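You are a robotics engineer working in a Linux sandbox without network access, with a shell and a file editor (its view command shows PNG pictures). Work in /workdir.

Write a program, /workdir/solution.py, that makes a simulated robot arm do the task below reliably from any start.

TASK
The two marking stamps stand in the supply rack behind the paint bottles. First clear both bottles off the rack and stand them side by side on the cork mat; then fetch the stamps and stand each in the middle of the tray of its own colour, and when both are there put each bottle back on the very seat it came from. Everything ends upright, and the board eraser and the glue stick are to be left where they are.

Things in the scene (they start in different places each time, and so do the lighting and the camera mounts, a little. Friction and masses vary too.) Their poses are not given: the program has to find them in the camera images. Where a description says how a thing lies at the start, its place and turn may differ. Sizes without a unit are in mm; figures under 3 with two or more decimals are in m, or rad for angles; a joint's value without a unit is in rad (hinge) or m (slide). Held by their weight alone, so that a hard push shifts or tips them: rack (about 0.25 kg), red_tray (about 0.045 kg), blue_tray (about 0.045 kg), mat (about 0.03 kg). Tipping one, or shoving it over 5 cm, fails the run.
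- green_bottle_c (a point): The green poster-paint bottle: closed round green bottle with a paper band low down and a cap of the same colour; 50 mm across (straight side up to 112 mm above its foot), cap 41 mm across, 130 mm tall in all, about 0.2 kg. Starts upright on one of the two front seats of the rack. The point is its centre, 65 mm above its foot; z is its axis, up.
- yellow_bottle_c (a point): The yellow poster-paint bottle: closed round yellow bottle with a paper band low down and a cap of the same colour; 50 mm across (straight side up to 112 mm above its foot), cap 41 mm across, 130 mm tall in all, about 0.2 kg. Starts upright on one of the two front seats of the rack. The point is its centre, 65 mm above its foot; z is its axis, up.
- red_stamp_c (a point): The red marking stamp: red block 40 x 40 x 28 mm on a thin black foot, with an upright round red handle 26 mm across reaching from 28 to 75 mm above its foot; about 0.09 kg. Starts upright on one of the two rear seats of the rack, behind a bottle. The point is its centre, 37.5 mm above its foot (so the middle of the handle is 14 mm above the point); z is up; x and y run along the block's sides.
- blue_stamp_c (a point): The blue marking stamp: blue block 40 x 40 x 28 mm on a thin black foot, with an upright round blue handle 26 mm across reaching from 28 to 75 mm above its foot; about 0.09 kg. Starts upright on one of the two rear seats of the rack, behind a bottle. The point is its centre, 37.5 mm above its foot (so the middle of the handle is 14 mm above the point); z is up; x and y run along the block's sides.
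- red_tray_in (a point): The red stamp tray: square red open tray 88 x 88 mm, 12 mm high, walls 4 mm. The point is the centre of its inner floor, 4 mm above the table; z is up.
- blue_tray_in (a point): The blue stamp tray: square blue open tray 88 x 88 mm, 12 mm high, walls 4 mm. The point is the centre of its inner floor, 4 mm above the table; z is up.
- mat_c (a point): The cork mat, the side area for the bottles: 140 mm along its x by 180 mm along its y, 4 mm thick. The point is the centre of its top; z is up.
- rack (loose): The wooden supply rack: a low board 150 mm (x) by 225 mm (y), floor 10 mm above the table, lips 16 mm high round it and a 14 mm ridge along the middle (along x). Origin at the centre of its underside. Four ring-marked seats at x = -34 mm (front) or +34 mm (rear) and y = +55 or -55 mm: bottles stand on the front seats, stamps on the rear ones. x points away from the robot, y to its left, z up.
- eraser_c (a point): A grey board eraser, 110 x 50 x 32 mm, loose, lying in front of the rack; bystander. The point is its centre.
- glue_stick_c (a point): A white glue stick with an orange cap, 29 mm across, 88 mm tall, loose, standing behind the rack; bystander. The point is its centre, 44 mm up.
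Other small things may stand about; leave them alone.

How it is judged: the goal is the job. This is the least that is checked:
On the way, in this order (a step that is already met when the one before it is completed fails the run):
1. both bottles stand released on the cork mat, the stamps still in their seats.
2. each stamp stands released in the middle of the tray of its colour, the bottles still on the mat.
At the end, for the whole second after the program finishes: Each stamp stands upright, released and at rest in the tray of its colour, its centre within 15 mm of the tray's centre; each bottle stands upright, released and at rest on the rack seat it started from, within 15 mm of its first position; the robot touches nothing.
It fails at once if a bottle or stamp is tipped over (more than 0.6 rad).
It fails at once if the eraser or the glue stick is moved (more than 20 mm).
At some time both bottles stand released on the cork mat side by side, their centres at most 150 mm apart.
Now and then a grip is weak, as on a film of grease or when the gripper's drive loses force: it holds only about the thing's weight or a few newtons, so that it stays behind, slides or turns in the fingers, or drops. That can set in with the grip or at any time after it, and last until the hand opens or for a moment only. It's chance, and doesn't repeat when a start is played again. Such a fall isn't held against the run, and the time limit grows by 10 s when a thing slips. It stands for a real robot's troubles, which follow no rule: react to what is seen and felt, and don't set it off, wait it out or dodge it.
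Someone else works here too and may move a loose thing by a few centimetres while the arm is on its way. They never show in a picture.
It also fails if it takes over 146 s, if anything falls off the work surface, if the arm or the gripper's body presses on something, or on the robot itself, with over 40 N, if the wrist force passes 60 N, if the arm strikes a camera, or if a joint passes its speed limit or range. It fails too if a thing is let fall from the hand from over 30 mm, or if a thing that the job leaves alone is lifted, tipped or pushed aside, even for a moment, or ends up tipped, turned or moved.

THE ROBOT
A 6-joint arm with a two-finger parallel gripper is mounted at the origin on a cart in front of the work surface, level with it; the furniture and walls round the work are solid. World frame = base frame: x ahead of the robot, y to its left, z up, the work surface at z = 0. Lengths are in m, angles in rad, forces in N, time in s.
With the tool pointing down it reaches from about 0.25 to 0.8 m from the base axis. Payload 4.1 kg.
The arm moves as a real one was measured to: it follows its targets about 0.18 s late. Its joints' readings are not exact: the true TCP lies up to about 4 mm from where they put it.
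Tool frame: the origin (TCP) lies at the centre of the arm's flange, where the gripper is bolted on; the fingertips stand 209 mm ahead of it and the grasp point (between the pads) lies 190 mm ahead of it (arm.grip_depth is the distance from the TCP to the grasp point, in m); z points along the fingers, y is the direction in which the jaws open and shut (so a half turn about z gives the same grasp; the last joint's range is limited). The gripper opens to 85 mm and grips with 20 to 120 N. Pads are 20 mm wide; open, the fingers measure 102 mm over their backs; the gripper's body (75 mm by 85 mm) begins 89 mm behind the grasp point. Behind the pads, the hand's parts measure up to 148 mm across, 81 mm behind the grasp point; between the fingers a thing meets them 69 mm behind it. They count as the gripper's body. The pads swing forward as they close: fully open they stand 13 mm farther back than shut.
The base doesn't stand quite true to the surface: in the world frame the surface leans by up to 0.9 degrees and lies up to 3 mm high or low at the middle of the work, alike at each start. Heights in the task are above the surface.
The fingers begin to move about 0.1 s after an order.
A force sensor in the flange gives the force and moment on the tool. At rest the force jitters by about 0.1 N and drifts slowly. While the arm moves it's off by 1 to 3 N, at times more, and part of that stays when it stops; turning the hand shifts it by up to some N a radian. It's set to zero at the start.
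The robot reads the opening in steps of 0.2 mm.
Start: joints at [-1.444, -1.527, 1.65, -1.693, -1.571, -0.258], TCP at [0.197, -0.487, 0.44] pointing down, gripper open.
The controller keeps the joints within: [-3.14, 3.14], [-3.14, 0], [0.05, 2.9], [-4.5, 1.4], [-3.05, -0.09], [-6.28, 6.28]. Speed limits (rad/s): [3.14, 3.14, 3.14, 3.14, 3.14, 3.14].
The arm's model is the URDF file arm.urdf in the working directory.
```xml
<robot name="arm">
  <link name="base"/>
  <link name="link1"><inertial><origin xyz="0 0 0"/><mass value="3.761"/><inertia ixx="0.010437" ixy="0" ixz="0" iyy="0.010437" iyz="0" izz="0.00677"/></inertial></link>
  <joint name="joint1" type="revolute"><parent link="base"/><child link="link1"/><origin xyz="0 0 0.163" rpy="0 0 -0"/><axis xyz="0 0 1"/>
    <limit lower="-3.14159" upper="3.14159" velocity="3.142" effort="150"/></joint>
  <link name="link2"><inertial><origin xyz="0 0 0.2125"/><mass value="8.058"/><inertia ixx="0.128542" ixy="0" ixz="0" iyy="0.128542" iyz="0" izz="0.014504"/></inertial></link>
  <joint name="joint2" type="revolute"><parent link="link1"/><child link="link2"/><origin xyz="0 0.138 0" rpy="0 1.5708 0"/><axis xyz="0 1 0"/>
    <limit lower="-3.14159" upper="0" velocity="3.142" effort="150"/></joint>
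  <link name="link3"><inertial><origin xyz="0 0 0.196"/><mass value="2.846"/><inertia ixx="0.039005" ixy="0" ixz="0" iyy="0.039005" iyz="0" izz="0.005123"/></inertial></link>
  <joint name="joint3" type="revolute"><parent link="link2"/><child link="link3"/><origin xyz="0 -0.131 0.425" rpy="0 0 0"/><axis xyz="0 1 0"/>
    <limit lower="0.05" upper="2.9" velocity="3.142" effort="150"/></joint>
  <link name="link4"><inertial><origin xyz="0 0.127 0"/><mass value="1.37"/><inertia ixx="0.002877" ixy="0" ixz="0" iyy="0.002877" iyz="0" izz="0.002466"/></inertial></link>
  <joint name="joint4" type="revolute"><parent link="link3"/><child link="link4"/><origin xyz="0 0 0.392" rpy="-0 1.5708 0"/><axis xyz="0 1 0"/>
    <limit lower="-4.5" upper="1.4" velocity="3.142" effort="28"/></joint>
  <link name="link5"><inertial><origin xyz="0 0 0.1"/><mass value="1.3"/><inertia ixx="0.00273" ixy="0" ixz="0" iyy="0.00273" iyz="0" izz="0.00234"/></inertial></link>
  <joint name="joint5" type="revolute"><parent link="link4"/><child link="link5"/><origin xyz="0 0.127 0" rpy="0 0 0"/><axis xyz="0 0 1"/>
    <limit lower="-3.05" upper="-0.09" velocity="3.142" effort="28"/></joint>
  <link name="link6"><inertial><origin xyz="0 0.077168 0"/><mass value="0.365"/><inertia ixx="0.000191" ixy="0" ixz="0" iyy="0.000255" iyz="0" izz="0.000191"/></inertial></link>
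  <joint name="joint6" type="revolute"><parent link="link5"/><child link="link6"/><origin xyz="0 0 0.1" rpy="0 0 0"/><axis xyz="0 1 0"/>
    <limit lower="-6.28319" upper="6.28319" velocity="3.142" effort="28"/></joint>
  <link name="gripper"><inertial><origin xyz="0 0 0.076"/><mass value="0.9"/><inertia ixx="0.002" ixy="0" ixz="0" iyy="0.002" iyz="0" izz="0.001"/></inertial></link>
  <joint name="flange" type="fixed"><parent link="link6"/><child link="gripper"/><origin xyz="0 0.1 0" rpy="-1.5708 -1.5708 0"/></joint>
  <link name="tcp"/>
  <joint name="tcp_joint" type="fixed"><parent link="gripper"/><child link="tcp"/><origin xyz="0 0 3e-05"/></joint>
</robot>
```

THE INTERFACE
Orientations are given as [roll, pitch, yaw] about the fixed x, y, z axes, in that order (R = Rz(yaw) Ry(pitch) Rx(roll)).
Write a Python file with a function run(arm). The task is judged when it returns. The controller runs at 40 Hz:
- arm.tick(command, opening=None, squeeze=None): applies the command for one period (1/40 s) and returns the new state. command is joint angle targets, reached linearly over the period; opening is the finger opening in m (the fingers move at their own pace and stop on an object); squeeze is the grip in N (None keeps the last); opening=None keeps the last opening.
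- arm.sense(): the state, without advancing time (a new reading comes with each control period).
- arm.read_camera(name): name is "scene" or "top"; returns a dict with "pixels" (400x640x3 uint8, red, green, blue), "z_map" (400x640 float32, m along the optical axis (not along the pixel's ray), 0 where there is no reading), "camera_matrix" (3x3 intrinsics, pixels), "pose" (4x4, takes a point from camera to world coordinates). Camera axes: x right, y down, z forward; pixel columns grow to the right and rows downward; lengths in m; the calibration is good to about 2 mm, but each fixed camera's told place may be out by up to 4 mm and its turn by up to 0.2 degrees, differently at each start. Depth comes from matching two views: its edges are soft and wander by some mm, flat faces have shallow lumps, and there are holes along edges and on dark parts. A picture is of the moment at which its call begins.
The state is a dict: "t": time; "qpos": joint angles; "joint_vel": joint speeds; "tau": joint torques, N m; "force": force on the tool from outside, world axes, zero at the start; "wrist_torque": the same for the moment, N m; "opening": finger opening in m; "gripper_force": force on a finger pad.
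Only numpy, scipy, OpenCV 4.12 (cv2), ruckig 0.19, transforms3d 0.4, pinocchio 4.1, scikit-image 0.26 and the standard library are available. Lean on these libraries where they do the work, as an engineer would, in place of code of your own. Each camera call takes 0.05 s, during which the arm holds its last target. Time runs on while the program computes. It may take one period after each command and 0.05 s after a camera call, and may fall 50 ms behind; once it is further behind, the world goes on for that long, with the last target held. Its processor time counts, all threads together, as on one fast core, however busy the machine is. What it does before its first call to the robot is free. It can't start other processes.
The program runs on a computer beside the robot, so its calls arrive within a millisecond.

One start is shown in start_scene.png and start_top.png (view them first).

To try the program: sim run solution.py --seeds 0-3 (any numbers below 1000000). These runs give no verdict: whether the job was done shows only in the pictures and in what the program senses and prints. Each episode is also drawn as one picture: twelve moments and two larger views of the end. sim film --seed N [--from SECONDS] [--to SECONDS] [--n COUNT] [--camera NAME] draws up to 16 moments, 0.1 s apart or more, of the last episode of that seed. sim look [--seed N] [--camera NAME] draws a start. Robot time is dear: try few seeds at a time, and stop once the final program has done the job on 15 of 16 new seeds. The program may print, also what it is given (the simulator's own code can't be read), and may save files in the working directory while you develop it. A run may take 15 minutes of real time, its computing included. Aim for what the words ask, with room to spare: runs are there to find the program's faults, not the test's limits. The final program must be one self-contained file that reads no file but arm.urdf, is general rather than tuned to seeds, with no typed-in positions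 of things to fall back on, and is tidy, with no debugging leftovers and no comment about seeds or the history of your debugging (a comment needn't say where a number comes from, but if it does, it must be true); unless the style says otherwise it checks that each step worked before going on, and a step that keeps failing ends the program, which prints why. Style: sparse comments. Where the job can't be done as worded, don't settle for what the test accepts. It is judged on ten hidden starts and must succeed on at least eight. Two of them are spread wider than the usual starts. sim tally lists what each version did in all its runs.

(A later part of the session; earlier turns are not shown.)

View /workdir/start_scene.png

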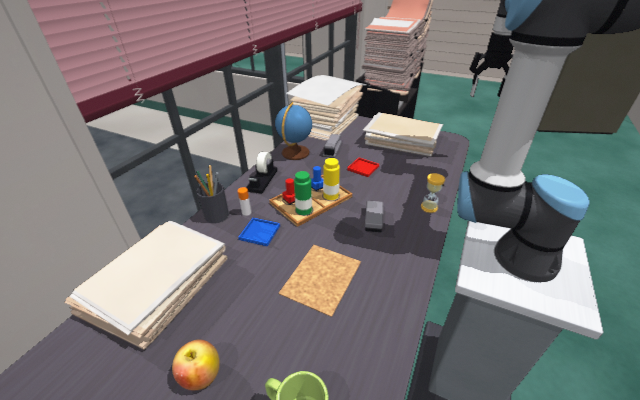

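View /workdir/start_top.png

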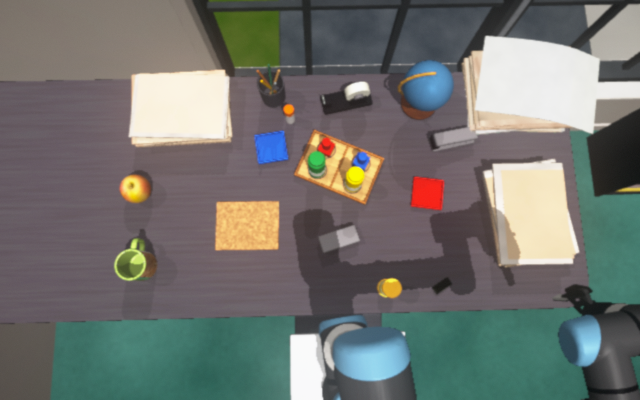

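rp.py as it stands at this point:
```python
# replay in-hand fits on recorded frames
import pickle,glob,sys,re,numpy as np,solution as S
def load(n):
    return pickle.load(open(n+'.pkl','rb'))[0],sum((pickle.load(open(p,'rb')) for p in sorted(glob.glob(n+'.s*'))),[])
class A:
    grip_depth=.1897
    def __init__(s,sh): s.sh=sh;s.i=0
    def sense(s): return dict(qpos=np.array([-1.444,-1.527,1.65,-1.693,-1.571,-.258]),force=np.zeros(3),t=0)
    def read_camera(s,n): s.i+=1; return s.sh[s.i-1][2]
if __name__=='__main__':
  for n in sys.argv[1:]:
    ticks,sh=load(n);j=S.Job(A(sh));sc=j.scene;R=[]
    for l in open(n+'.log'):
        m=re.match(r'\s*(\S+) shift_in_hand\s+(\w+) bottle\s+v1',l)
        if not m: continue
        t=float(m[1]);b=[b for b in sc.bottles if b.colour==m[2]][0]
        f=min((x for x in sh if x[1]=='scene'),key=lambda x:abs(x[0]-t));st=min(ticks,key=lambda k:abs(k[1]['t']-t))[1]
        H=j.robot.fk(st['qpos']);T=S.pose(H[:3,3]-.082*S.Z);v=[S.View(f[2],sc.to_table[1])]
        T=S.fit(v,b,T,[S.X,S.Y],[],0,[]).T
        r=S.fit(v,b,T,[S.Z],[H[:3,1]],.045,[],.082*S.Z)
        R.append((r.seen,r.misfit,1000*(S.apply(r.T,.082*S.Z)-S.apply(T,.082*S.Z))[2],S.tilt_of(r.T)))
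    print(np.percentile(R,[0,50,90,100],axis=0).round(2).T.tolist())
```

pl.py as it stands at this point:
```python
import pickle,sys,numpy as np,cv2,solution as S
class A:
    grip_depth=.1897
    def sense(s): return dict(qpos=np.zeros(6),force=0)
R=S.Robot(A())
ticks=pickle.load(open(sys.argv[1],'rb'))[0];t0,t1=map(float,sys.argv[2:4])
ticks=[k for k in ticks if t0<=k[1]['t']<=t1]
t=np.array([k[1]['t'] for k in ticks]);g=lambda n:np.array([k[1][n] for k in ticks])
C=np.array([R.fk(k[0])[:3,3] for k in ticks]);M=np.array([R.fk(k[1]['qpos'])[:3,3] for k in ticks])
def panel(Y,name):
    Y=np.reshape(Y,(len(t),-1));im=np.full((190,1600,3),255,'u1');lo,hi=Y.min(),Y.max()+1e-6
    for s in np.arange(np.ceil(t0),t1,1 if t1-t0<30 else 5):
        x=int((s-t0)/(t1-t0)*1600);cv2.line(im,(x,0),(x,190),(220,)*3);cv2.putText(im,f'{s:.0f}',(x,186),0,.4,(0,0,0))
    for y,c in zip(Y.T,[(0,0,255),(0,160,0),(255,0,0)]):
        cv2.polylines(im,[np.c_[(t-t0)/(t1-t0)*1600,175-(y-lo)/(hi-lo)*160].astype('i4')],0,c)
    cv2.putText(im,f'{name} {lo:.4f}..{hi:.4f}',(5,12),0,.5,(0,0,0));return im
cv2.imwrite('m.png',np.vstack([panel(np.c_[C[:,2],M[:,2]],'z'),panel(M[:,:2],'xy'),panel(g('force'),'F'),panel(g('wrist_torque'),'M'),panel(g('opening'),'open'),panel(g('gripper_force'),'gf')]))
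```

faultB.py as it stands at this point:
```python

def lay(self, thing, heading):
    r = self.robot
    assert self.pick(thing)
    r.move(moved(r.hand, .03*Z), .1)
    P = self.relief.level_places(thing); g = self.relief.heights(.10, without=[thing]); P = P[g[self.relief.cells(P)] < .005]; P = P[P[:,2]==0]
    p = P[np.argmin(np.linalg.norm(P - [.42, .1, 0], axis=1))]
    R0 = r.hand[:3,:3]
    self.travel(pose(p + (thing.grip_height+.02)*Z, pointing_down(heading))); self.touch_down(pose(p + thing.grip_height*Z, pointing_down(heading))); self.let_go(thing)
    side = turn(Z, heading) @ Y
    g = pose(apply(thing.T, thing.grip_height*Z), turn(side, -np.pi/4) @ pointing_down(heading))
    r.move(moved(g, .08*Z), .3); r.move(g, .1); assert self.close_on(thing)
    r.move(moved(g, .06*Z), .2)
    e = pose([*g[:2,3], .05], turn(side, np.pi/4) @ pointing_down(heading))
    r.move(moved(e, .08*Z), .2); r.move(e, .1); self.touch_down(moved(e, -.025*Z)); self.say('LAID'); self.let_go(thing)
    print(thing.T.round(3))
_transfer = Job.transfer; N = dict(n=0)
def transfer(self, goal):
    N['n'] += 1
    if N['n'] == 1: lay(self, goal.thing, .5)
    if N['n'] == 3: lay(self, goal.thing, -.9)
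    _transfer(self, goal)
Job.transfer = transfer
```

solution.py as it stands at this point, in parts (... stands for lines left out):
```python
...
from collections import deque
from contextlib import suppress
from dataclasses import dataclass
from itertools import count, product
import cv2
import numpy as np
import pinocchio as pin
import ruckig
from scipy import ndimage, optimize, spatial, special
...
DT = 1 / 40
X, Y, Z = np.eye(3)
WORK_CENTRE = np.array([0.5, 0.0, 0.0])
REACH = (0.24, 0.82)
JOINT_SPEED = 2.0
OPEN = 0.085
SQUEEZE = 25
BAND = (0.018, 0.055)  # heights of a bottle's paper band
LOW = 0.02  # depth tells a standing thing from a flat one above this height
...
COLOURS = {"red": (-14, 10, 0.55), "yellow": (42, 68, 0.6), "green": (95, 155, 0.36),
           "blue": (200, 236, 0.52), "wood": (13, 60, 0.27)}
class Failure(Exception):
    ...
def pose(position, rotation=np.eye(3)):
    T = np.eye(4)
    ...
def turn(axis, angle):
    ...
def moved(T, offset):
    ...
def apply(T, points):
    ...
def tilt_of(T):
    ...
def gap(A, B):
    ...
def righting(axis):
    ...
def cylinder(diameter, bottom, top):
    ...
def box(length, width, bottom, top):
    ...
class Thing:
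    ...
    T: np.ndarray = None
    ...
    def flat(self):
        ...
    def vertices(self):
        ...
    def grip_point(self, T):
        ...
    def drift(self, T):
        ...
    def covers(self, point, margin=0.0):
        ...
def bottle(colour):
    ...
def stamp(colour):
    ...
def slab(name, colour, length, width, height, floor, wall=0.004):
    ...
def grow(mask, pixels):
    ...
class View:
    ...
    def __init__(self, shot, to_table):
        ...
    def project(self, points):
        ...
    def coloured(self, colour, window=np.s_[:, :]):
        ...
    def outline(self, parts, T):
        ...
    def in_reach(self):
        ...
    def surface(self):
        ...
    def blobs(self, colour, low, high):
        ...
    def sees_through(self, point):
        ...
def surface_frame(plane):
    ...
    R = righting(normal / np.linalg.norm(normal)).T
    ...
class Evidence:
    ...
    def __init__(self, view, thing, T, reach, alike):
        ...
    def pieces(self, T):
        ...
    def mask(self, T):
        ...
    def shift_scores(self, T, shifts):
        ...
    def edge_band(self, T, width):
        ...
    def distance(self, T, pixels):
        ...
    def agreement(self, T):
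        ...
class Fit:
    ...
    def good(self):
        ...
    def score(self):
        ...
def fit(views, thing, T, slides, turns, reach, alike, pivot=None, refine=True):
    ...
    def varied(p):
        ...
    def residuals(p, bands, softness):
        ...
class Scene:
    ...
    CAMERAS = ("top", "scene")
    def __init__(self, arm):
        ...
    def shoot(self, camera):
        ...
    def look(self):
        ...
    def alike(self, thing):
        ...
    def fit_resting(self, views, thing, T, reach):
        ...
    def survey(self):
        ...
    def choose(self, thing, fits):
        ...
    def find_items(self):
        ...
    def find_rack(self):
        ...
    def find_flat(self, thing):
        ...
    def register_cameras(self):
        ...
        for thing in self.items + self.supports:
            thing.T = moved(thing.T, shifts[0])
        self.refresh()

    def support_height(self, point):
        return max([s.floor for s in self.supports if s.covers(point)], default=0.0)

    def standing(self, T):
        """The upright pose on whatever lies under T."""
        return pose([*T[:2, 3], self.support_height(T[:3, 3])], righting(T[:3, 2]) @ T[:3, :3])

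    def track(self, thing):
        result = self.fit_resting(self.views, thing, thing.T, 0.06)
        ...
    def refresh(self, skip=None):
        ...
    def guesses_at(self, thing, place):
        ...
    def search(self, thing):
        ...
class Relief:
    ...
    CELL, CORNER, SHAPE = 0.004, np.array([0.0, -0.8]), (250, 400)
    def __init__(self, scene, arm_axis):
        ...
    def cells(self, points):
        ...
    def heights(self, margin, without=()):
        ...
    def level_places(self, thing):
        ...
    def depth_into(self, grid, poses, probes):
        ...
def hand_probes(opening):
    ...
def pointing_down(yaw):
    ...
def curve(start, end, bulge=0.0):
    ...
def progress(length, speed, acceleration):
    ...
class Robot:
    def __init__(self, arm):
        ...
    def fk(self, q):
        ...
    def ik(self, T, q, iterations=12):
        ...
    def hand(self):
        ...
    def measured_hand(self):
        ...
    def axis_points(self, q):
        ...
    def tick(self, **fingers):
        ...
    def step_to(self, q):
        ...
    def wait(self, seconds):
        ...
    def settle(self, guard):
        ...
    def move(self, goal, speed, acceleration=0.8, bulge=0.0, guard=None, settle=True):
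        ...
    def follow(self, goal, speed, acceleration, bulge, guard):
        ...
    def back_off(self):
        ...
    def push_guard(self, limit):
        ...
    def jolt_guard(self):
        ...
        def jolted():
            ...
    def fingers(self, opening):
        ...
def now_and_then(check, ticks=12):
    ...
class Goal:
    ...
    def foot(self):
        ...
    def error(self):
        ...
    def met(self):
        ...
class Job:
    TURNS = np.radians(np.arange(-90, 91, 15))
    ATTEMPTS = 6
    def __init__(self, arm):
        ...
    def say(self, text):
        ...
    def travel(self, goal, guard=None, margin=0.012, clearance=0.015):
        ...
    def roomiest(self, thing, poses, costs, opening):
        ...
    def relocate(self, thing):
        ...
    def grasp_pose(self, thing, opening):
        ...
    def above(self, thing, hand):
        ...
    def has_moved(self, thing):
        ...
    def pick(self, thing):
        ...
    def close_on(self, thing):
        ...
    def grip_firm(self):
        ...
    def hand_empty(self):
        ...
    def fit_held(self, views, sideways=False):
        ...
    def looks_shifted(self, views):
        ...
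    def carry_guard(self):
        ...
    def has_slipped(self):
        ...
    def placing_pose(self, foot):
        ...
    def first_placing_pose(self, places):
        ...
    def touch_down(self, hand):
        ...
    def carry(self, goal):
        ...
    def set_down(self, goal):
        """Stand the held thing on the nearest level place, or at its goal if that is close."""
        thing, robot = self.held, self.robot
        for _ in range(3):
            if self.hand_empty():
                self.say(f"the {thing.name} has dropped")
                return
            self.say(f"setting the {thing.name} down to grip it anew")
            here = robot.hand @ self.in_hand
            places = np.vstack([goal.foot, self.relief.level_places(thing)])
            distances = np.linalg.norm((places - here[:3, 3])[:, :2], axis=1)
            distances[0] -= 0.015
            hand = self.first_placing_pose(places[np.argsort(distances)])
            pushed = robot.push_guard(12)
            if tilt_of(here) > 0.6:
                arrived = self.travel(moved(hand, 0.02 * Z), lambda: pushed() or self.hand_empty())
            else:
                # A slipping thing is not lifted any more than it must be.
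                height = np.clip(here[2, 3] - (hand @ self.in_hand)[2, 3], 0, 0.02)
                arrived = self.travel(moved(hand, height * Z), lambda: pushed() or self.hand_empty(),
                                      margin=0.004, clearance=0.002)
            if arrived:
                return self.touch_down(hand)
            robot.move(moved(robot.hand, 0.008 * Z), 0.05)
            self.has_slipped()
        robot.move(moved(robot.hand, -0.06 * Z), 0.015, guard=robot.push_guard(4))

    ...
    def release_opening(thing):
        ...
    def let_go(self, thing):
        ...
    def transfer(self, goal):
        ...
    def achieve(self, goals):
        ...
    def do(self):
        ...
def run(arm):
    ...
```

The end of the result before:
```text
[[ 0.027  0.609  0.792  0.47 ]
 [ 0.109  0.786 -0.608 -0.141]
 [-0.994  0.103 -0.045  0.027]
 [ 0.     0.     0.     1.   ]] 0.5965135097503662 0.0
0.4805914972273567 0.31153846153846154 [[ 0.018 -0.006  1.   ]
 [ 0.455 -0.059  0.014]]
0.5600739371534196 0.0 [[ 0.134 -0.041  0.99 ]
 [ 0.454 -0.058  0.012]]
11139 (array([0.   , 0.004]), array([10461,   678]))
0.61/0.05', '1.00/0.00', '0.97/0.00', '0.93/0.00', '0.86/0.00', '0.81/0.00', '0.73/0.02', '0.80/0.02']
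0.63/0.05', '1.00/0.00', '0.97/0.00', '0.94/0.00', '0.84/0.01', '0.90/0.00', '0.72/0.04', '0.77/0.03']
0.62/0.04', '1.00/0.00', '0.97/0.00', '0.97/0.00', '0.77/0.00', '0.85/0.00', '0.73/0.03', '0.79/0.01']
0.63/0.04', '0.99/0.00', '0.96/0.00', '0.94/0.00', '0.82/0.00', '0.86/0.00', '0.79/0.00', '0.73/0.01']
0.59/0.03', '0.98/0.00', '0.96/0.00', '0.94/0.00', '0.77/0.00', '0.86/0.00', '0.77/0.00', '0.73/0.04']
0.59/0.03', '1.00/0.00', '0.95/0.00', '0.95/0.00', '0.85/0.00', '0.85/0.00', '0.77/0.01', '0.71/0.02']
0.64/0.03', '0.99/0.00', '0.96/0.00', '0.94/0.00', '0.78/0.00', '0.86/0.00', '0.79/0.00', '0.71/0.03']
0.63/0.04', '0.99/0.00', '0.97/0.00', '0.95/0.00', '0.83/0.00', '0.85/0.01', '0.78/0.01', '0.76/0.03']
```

```bash
cd /workdir; python - <<'E'
s=open('solution.py').read()
def rep(a,b,n=1):
    global s
    assert s.count(a)==n,(s.count(a),a); s=s.replace(a,b)
rep("np.vstack([goal.foot, self.relief.level_places(thing)])","np.vstack([goal.foot, *self.scene.free_seats(thing), self.relief.level_places(thing)])")
rep('''    def standing(self''','''    def free_seats(self, thing):
        seats = apply(self.rack.T, np.array(list(product((-0.034, 0.034), (-0.055, 0.055), [self.rack.floor]))))
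        return [seat for seat in seats
                if all(gap(pose(seat), other.T) > 0.058 for other in self.items if other is not thing)]

    def standing(self''')
open('solution.py','w').write(s)
E
sed -i 's/lay(self, goal.thing, .5)/lay(self, goal.thing, 2.2)/; s/pointing_down(heading)/pointing_down((heading+np.pi\/2)%np.pi-np.pi\/2)/g' faultB.py
cat solution.py faultA.py devtail.py > devA.py; cat solution.py faultB.py devtail.py > devB.py
sim run devA.py --seeds 6 & sim run devB.py --seeds 8; wait
```

```text
seed 6: ran (137.65 s, 6.55 s of it while the program computed)
  peaks (forces smoothed over 0.04 s; joint_speed as a share of its limit): {'wrist_N': 22.2, 'joint_speed': 0.52}
  printed:
       INJECT ('hold', 0.13) 8.7
      9.2 s: setting the green bottle down to grip it anew
     23.8 s: the green bottle stands on the mat, 1 mm from its mark
       INJECT ('blip', 0.1) 31.3
     31.8 s: setting the yellow bottle down to grip it anew
     47.7 s: the yellow bottle stands on the mat, 3 mm from its mark
       INJECT ('hold', 0.12) 55.1
     55.7 s: the carry was interrupted
     56.8 s: the carry was interrupted
     57.7 s: the carry was interrupted
     58.6 s: the carry was interrupted
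     59.5 s: the carry was interrupted
     60.4 s: the carry was interrupted
     60.4 s: setting the red stamp down to grip it anew
     62.0 s: setting the red stamp down to grip it anew
     63.7 s: setting the red stamp down to grip it anew
     71.9 s: setting the red stamp down to grip it anew
     76.4 s: the red stamp stands on the red tray, 7 mm from its mark
       INJECT ('blip', 0.0) 80.8
     89.5 s: the blue stamp stands on the blue tray, 1 mm from its mark
    103.8 s: the yellow bottle stands on the rack, 3 mm from its mark
       INJECT ('hold', 0.0) 108.9
    109.7 s: setting the green bottle down to grip it anew
       INJECT ('blip', 0.12) 120.1
    120.7 s: setting the green bottle down to grip it anew
    135.4 s: the green bottle stands on the rack, 7 mm from its mark
    135.4 s: done
    data/r_41295362
seed 6 drawn, picture: /workdir/pics/film_19_6.png
1 run
seed 8: stopped at 146.01 s: out of time (146.01 s, 5.12 s of it while the program computed)
  peaks (forces smoothed over 0.04 s; joint_speed as a share of its limit): {'wrist_N': 17.31, 'joint_speed': 0.53}; upsets: ['mat was moved 16 mm at 9.4 s']
  printed:
     23.9 s: LAID
     25.8 s: standing back to look for the yellow bottle
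    [[-0.035 -0.817 -0.576  0.475]
     [-0.051 -0.574  0.817  0.086]
     [-0.998  0.058 -0.022  0.024]
     [ 0.     0.     0.     1.   ]]
     35.2 s: setting the yellow bottle down to grip it anew
     58.8 s: the yellow bottle stands on the mat, 2 mm from its mark
     72.9 s: the green bottle stands on the mat, 5 mm from its mark
     95.0 s: LAID
     96.6 s: standing back to look for the blue stamp
    [[-0.016  0.767  0.641  0.386]
     [ 0.05   0.641 -0.766  0.201]
     [-0.999  0.02  -0.049  0.019]
     [ 0.     0.     0.     1.   ]]
    104.3 s: setting the blue stamp down to grip it anew
    124.9 s: the blue stamp stands on the blue tray, 1 mm from its mark
    138.3 s: the red stamp stands on the red tray, 1 mm from its mark
    data/r_86662529
seed 8 drawn, picture: /workdir/pics/film_20_8.png
1 run
```

```bash
cd /workdir; awk '$1>54 && $1<77' data/r_41295362.log | grep "red " | grep -v "tray.*mis 0.00"; python - <<'E'
from rp import *
import cv2
t,sh=load('data/r_41295362')
s=[min((x for x in sh if x[1]=='scene'),key=lambda x:abs(x[0]-k)) for k in (55,55.7,57.7,60.4,62,63.7,66,71.9)]
im=[cv2.putText(cv2.resize(x[2]['pixels'][150:270,220:340,::-1],None,fx=3.3,fy=3.3,interpolation=0),f'{x[0]:.2f}',(5,20),0,.7,(255,255,255)) for x in s]
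cv2.imwrite('m2.png',np.vstack([np.hstack(im[:4]),np.hstack(im[4:])]))
E
python pl.py data/r_41295362.pkl 54 77
```

View /workdir/m2.png

View /workdir/m.png

```text
 54.28 fit_held       red stamp      v1 seen 0.57 mis 0.02 d [0.  0.  1.9] tilt 0.01 at [0.525 0.055 0.033]
 54.63 fit_held       red stamp      v1 seen 0.55 mis 0.02 d [0.  0.  2.3] tilt 0.00 at [0.519 0.087 0.033]
 54.98 fit_held       red stamp      v1 seen 0.55 mis 0.05 d [0.  0.  1.4] tilt 0.00 at [0.511 0.128 0.032]
 55.33 fit_held       red stamp      v1 seen 0.71 mis 0.01 d [ -0.   0. -22.] tilt 0.03 at [0.506 0.168 0.009]
 55.71 fit_resting    red tray       v2 seen 0.74 mis 0.02 d [ 0.9 -8.4  0. ] tilt 0.00 at [0.501 0.184 0.   ]
 55.71 fit_held       red stamp      v2 seen 0.53 mis 0.15 d [-0.   0.  -5.2] tilt 0.03 at [0.502 0.17  0.026]
 56.21 fit_held       red stamp      v1 seen 0.56 mis 0.13 d [-0.   0.  -5.8] tilt 0.07 at [0.5   0.169 0.025]
 56.76 fit_resting    red tray       v2 seen 0.73 mis 0.02 d [1. 1. 0.] tilt 0.00 at [0.502 0.185 0.   ]
 56.76 fit_held       red stamp      v2 seen 0.54 mis 0.12 d [ 0.  -0.  -1.1] tilt 0.04 at [0.501 0.174 0.029]
 57.26 fit_held       red stamp      v1 seen 0.53 mis 0.15 d [ 0.  -0.  -1.1] tilt 0.06 at [0.5   0.174 0.029]
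 57.68 fit_resting    red tray       v2 seen 0.73 mis 0.02 d [0.5 0.8 0. ] tilt 0.00 at [0.502 0.186 0.   ]
 57.68 fit_held       red stamp      v2 seen 0.55 mis 0.10 d [ 0.  -0.  -2.1] tilt 0.04 at [0.501 0.176 0.027]
 58.17 fit_held       red stamp      v1 seen 0.53 mis 0.12 d [-0.  -0.  -0.2] tilt 0.06 at [0.5   0.176 0.029]
 58.60 fit_resting    red tray       v2 seen 0.73 mis 0.02 d [0.7 1.1 0. ] tilt 0.00 at [0.503 0.187 0.   ]
 58.60 fit_held       red stamp      v2 seen 0.52 mis 0.13 d [ 0.  -0.  -1.2] tilt 0.04 at [0.501 0.177 0.028]
 59.11 fit_held       red stamp      v1 seen 0.53 mis 0.12 d [ 0.  -0.  -0.7] tilt 0.04 at [0.501 0.178 0.028]
 59.53 fit_resting    red tray       v2 seen 0.73 mis 0.02 d [0.3 0.7 0. ] tilt 0.00 at [0.503 0.187 0.   ]
 59.53 fit_held       red stamp      v2 seen 0.52 mis 0.11 d [-0.   0.   1.1] tilt 0.04 at [0.501 0.179 0.03 ]
 60.03 fit_held       red stamp      v1 seen 0.50 mis 0.16 d [-0.   0.   1.6] tilt 0.04 at [0.501 0.179 0.031]
 60.43 fit_resting    red tray       v2 seen 0.74 mis 0.02 d [0.2 0.5 0. ] tilt 0.00 at [0.503 0.188 0.   ]
 60.43 fit_held       red stamp      v2 seen 0.50 mis 0.16 d [-0.   0.   2.3] tilt 0.06 at [0.5   0.18  0.031]
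 62.01 fit_resting    red tray       v2 seen 0.73 mis 0.01 d [0.3 0.5 0. ] tilt 0.00 at [0.504 0.188 0.   ]
 62.01 fit_held       red stamp      v2 seen 0.56 mis 0.08 d [ 0.  -0.  -1.8] tilt 0.08 at [0.5   0.183 0.034]
 63.72 fit_resting    red tray       v2 seen 0.72 mis 0.01 d [0.7 1.  0. ] tilt 0.00 at [0.504 0.19  0.   ]
 63.72 fit_held       red stamp      v2 seen 0.58 mis 0.06 d [ 0.  -0.  -3.1] tilt 0.09 at [0.499 0.187 0.033]
 65.43 fit_resting    red tray       v2 seen 0.69 mis 0.02 d [0.5 1.3 0. ] tilt 0.00 at [0.505 0.191 0.   ]
 65.43 fit_held       red stamp      v2 seen 0.57 mis 0.08 d [ 0.  -0.  -2.1] tilt 0.10 at [0.499 0.189 0.034]
 67.94 fit_resting    red tray       v2 seen 0.71 mis 0.02 d [0.  0.1 0. ] tilt 0.00 at [0.505 0.191 0.   ]
 67.94 fit_resting    red stamp      v2 seen 0.80 mis 0.05 d [  1.9 -15.3  -0. ] tilt 0.00 at [0.506 0.173 0.004]
 69.02 fit_resting    red tray       v2 seen 0.70 mis 0.02 d [-0. -0.  0.] tilt 0.00 at [0.505 0.191 0.   ]
 69.02 fit_resting    red stamp      v2 seen 0.79 mis 0.01 d [ 0.6 -1.7  0. ] tilt 0.00 at [0.507 0.172 0.004]
 69.51 fit_resting    red stamp      v1 seen 0.78 mis 0.02 d [-1.3  2.7  0. ] tilt 0.00 at [0.506 0.174 0.004]
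 69.86 fit_resting    red stamp      v1 seen 0.77 mis 0.03 d [-0.7  3.   0. ] tilt 0.00 at [0.506 0.175 0.004]
 70.21 fit_resting    red stamp      v1 seen 0.69 mis 0.07 d [-1.   2.3  0. ] tilt 0.00 at [0.506 0.174 0.004]
 70.56 fit_resting    red stamp      v1 seen 0.67 mis 0.02 d [-0.3  2.1  0. ] tilt 0.00 at [0.507 0.174 0.004]
 70.56 fit_resting    red stamp      v1 seen 0.68 mis 0.02 d [-1.   1.9  0. ] tilt 0.00 at [0.506 0.174 0.004]
 71.13 close_on       red stamp      v2 seen 0.60 mis 0.02 d [-0.  -9.1  0. ] tilt 0.00 at [0.507 0.163 0.004]
 71.88 fit_resting    red tray       v2 seen 0.68 mis 0.03 d [-2.6 -6.6  0. ] tilt 0.00 at [0.502 0.184 0.   ]
 71.88 fit_held       red stamp      v2 seen 0.65 mis 0.00 d [-0.  -0.  -9.6] tilt 0.05 at [ 0.504  0.163 -0.002]
 71.88 fit_held       red stamp      v2 seen 0.65 mis 0.00 d [-0.  -0.  -9.6] tilt 0.05 at [ 0.504  0.163 -0.002]
 71.88 fit_held       red stamp      v2 seen 0.64 mis 0.00 d [ 2.  -0.  -8.8] tilt 0.08 at [ 0.504  0.163 -0.001]
 76.38 fit_resting    red tray       v2 seen 0.60 mis 0.03 d [-0.1  0.7  0. ] tilt 0.00 at [0.502 0.185 0.   ]
 76.38 fit_resting    red stamp      v2 seen 0.81 mis 0.01 d [-2.1  7.4  0. ] tilt 0.00 at [0.5   0.192 0.004]
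```

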